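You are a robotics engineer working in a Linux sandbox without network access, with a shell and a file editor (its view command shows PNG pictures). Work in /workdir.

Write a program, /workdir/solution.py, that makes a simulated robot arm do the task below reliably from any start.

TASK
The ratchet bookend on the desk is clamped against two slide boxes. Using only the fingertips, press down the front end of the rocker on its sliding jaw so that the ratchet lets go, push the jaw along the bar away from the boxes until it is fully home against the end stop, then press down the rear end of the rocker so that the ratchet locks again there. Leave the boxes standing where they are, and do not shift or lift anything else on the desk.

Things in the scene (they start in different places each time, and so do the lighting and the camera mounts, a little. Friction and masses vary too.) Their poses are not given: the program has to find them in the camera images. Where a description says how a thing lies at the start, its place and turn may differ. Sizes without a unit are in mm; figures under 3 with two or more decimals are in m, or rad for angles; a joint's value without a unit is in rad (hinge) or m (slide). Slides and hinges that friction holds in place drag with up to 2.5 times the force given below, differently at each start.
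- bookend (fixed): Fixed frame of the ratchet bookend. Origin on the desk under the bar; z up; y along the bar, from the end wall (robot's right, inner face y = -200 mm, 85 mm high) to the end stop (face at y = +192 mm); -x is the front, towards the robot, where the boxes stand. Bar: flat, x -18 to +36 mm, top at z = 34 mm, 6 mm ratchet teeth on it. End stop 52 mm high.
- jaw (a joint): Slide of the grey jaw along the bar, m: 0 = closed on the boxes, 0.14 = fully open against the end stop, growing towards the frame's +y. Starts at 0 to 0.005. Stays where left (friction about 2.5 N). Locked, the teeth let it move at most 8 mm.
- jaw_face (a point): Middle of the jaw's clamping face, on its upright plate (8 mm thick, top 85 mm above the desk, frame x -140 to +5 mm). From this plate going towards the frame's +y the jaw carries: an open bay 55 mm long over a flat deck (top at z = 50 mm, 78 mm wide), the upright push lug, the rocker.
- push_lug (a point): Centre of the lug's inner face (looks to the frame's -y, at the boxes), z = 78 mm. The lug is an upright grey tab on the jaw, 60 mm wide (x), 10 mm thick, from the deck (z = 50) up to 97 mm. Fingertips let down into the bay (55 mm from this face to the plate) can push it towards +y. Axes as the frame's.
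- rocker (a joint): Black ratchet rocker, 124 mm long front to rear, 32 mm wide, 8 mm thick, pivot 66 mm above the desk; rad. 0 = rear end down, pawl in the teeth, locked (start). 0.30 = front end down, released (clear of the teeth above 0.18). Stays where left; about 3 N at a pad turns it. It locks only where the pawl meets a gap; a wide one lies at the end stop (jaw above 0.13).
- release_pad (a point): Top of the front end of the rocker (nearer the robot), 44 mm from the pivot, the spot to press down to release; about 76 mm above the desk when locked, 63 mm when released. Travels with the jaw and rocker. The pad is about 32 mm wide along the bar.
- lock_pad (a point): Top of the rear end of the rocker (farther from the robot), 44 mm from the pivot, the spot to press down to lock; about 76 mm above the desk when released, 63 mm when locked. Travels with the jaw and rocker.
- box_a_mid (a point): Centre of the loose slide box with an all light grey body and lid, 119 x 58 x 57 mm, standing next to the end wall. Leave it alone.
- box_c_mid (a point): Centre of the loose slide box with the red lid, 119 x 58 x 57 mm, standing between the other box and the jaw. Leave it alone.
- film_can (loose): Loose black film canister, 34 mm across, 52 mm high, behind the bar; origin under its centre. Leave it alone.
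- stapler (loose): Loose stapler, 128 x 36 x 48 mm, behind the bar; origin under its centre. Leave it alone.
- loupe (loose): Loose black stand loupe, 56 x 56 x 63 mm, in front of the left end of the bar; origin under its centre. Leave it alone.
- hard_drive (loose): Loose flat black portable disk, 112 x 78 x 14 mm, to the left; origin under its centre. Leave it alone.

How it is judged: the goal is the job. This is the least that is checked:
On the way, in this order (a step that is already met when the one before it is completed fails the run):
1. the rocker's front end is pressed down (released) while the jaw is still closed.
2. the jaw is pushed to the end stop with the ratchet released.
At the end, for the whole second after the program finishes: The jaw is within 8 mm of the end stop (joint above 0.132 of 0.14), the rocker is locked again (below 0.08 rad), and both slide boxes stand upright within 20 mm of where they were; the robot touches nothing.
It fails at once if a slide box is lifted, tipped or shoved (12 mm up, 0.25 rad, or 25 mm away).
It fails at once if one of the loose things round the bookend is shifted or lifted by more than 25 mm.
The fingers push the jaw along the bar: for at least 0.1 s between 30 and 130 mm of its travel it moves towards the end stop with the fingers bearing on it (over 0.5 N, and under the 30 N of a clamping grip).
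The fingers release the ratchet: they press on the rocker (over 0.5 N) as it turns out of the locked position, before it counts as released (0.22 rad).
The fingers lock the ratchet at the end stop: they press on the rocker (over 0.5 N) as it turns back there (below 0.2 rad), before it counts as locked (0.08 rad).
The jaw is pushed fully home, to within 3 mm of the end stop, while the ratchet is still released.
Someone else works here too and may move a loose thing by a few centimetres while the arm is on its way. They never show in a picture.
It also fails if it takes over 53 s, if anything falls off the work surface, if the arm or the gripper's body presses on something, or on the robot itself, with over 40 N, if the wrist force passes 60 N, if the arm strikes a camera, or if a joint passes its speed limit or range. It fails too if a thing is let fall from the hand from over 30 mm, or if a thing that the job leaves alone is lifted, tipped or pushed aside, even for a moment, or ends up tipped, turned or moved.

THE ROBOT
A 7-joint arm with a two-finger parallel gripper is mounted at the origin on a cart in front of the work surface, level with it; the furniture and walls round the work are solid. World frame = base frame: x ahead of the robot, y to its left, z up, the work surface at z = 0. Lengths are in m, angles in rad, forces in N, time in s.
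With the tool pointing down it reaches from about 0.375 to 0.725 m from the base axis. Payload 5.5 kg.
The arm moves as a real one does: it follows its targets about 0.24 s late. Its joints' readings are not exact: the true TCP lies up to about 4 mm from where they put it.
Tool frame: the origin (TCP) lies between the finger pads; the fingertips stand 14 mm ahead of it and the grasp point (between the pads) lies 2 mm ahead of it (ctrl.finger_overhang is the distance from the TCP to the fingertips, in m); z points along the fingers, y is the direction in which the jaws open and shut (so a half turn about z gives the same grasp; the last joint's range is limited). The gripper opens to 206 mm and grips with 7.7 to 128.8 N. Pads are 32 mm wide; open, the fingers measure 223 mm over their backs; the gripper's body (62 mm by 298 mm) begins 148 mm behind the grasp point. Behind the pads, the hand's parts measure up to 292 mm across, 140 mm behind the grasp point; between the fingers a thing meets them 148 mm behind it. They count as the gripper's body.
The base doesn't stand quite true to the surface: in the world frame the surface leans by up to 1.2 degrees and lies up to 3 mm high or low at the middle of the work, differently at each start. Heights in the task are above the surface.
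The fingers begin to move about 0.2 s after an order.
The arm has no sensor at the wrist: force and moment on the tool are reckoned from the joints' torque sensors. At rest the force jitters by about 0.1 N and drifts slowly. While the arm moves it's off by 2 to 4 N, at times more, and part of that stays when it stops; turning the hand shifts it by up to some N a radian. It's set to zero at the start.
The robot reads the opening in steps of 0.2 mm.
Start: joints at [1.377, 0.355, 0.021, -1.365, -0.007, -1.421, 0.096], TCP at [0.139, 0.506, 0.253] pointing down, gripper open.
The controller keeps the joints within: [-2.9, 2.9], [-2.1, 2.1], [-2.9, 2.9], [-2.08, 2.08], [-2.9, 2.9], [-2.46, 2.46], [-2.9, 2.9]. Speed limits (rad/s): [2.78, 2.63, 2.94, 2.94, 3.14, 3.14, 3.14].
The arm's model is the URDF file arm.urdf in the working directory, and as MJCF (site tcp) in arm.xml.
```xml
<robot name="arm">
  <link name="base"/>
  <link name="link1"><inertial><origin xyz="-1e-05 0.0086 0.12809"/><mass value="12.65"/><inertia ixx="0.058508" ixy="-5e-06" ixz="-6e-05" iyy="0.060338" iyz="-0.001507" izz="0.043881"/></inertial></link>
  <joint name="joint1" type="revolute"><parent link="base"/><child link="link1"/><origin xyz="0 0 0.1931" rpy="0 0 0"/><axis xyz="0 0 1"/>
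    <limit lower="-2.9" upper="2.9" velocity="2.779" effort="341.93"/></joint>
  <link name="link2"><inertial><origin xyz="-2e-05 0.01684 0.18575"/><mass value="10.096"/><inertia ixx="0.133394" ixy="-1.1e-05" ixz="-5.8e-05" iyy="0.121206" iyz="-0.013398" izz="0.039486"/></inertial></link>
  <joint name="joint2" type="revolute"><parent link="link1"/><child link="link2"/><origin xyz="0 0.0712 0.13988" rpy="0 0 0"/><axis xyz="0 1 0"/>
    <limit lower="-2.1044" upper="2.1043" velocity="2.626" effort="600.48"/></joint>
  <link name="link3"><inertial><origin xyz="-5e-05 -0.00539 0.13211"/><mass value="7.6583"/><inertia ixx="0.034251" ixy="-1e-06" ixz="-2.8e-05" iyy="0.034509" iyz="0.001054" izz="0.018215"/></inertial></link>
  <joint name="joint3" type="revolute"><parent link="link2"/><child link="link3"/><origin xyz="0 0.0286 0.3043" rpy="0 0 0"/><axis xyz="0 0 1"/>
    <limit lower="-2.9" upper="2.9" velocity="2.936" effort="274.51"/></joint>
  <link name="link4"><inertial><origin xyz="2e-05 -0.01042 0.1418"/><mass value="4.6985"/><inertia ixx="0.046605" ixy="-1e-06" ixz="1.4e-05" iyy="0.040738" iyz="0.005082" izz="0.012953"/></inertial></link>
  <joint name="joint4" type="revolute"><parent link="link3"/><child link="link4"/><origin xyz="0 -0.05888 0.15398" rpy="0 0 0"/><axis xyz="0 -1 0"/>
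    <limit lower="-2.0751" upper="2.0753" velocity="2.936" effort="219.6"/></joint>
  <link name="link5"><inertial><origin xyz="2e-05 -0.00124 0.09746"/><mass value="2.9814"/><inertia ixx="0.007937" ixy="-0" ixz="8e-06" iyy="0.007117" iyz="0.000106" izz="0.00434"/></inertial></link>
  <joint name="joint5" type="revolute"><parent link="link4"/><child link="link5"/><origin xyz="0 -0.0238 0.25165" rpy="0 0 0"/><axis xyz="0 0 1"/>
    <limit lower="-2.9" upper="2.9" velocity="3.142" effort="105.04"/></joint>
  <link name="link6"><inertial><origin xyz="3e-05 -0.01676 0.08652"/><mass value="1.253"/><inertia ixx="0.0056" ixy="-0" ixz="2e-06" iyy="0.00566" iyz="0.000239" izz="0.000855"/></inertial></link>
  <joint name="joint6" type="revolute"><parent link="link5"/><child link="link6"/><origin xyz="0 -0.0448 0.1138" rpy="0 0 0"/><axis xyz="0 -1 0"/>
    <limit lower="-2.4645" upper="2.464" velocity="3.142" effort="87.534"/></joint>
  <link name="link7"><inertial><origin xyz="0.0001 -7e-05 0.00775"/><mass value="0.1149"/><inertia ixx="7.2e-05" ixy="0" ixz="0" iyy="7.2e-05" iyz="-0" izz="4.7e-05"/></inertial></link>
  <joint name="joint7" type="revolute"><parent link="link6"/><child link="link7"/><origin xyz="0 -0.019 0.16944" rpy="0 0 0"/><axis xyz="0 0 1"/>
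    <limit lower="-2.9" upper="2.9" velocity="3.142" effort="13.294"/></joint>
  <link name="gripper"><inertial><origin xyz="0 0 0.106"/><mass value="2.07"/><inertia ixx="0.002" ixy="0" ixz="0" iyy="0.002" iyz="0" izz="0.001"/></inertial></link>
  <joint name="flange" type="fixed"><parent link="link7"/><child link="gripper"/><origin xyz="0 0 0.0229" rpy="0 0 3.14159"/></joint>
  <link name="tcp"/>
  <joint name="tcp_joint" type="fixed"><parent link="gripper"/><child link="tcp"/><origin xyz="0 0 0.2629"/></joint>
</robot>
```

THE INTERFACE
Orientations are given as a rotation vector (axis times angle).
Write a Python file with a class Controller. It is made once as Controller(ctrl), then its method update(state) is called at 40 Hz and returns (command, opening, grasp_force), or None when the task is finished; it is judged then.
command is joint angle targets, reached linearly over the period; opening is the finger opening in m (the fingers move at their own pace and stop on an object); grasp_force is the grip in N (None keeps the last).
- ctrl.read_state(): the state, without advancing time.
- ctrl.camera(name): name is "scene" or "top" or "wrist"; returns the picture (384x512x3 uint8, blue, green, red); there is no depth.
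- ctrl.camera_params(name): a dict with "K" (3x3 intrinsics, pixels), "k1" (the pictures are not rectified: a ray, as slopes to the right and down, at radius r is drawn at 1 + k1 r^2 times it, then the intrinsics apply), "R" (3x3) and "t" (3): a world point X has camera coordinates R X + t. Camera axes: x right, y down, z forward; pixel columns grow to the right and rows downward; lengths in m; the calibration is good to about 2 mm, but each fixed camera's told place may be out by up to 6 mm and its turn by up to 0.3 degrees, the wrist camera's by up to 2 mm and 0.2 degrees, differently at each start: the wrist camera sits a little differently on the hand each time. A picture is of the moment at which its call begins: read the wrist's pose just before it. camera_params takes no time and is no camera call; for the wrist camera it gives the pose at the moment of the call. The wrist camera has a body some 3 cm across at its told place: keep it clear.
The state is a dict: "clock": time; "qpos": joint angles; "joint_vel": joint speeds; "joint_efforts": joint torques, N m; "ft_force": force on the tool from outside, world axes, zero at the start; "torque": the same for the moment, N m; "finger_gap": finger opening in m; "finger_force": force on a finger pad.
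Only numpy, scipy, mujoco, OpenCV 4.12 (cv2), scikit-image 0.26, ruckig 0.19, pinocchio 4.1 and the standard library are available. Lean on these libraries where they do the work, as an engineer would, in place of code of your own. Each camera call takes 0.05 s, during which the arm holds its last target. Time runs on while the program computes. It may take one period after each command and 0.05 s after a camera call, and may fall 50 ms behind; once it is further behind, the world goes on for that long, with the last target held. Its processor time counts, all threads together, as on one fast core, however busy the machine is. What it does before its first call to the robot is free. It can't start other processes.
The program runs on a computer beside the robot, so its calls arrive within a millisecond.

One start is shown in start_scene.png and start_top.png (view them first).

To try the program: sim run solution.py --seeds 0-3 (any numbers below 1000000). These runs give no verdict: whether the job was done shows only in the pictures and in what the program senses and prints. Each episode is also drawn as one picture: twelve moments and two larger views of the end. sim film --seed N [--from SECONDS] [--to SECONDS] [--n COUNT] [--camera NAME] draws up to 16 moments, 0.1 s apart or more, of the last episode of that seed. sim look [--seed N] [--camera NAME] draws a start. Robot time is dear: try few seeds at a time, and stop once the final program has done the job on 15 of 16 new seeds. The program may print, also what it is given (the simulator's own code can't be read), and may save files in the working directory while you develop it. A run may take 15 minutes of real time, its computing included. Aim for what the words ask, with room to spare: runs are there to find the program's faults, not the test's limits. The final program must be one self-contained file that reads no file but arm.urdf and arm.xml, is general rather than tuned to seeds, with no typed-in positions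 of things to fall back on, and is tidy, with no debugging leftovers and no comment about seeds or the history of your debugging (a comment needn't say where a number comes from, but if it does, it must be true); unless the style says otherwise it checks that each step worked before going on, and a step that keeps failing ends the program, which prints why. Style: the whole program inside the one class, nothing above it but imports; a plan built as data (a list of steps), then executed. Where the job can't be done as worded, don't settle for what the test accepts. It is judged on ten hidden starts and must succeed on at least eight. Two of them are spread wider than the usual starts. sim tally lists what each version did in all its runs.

View /workdir/start_scene.png

View /workdir/start_top.png

```bash
cd /workdir; ls -la; cat arm.xml; sim --help; nproc
```

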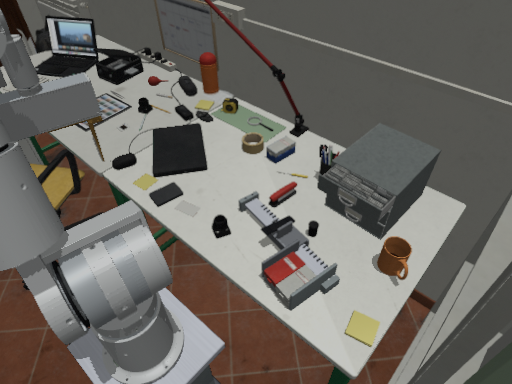

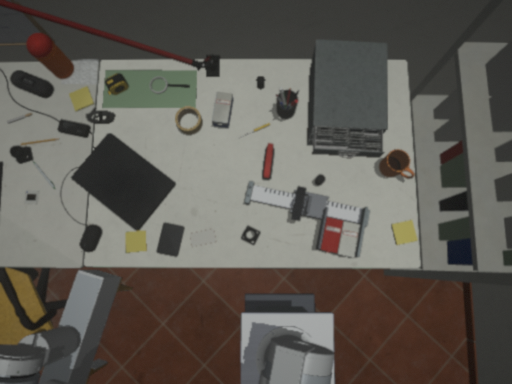

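```text
total 488
drwxr-xr-x  3 agent agent   4096 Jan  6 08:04 .
drwxr-xr-x 23 root  root    4096 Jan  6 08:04 ..
-rw-r--r--  1 agent agent   3490 Jan  1  1970 arm.urdf
-rw-r--r--  1 agent agent   2423 Jan  1  1970 arm.xml
drwxr-xr-x  2 agent agent   4096 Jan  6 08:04 pics
-rw-r--r--  1 agent agent 252057 Jan  1  1970 start_scene.png
-rw-r--r--  1 agent agent 223479 Jan  1  1970 start_top.png
<mujoco model="arm">
  <compiler angle="radian" eulerseq="XYZ"/>
  <worldbody>
    <body name="link1" pos="0 0 0.1931" euler="0 0 0">
      <joint name="joint1" axis="0 0 1" range="-2.9 2.9" armature="19.3"/>
      <inertial pos="-1e-05 0.0086 0.12809" mass="12.65" fullinertia="0.058508 0.060338 0.043881 -5e-06 -6e-05 -0.001507"/>
      <body name="link2" pos="0 0.0712 0.13988" euler="0 0 0">
        <joint name="joint2" axis="0 1 0" range="-2.1044 2.1043" armature="34.1"/>
        <inertial pos="-2e-05 0.01684 0.18575" mass="10.096" fullinertia="0.133394 0.121206 0.039486 -1.1e-05 -5.8e-05 -0.013398"/>
        <body name="link3" pos="0 0.0286 0.3043" euler="0 0 0">
          <joint name="joint3" axis="0 0 1" range="-2.9 2.9" armature="11.2"/>
          <inertial pos="-5e-05 -0.00539 0.13211" mass="7.6583" fullinertia="0.034251 0.034509 0.018215 -1e-06 -2.8e-05 0.001054"/>
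          <body name="link4" pos="0 -0.05888 0.15398" euler="0 0 0">
            <joint name="joint4" axis="0 -1 0" range="-2.0751 2.0753" armature="10.8"/>
            <inertial pos="2e-05 -0.01042 0.1418" mass="4.6985" fullinertia="0.046605 0.040738 0.012953 -1e-06 1.4e-05 0.005082"/>
            <body name="link5" pos="0 -0.0238 0.25165" euler="0 0 0">
              <joint name="joint5" axis="0 0 1" range="-2.9 2.9" armature="1.38"/>
              <inertial pos="2e-05 -0.00124 0.09746" mass="2.9814" fullinertia="0.007937 0.007117 0.00434 -0 8e-06 0.000106"/>
              <body name="link6" pos="0 -0.0448 0.1138" euler="0 0 0">
                <joint name="joint6" axis="0 -1 0" range="-2.4645 2.464" armature="0.976"/>
                <inertial pos="3e-05 -0.01676 0.08652" mass="1.253" fullinertia="0.0056 0.00566 0.000855 -0 2e-06 0.000239"/>
                <body name="link7" pos="0 -0.019 0.16944" euler="0 0 0">
                  <joint name="joint7" axis="0 0 1" range="-2.9 2.9" armature="0.0776"/>
                  <inertial pos="0.0001 -7e-05 0.00775" mass="0.1149" fullinertia="7.2e-05 7.2e-05 4.7e-05 0 0 -0"/>
                  <body name="gripper" pos="0 0 0.0229" euler="0 0 3.14159">
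                    <inertial pos="0 0 0.106" mass="2.07" diaginertia="0.002 0.002 0.001"/>
                    <site name="tcp" pos="0 0 0.2629"/>
                  </body>
                </body>
              </body>
            </body>
          </body>
        </body>
      </body>
    </body>
  </worldbody>
</mujoco>usage: sim [-h] {run,look,film,tally} ...

positional arguments:
  {run,look,film,tally}

options:
  -h, --help            show this help message and exit
4
```

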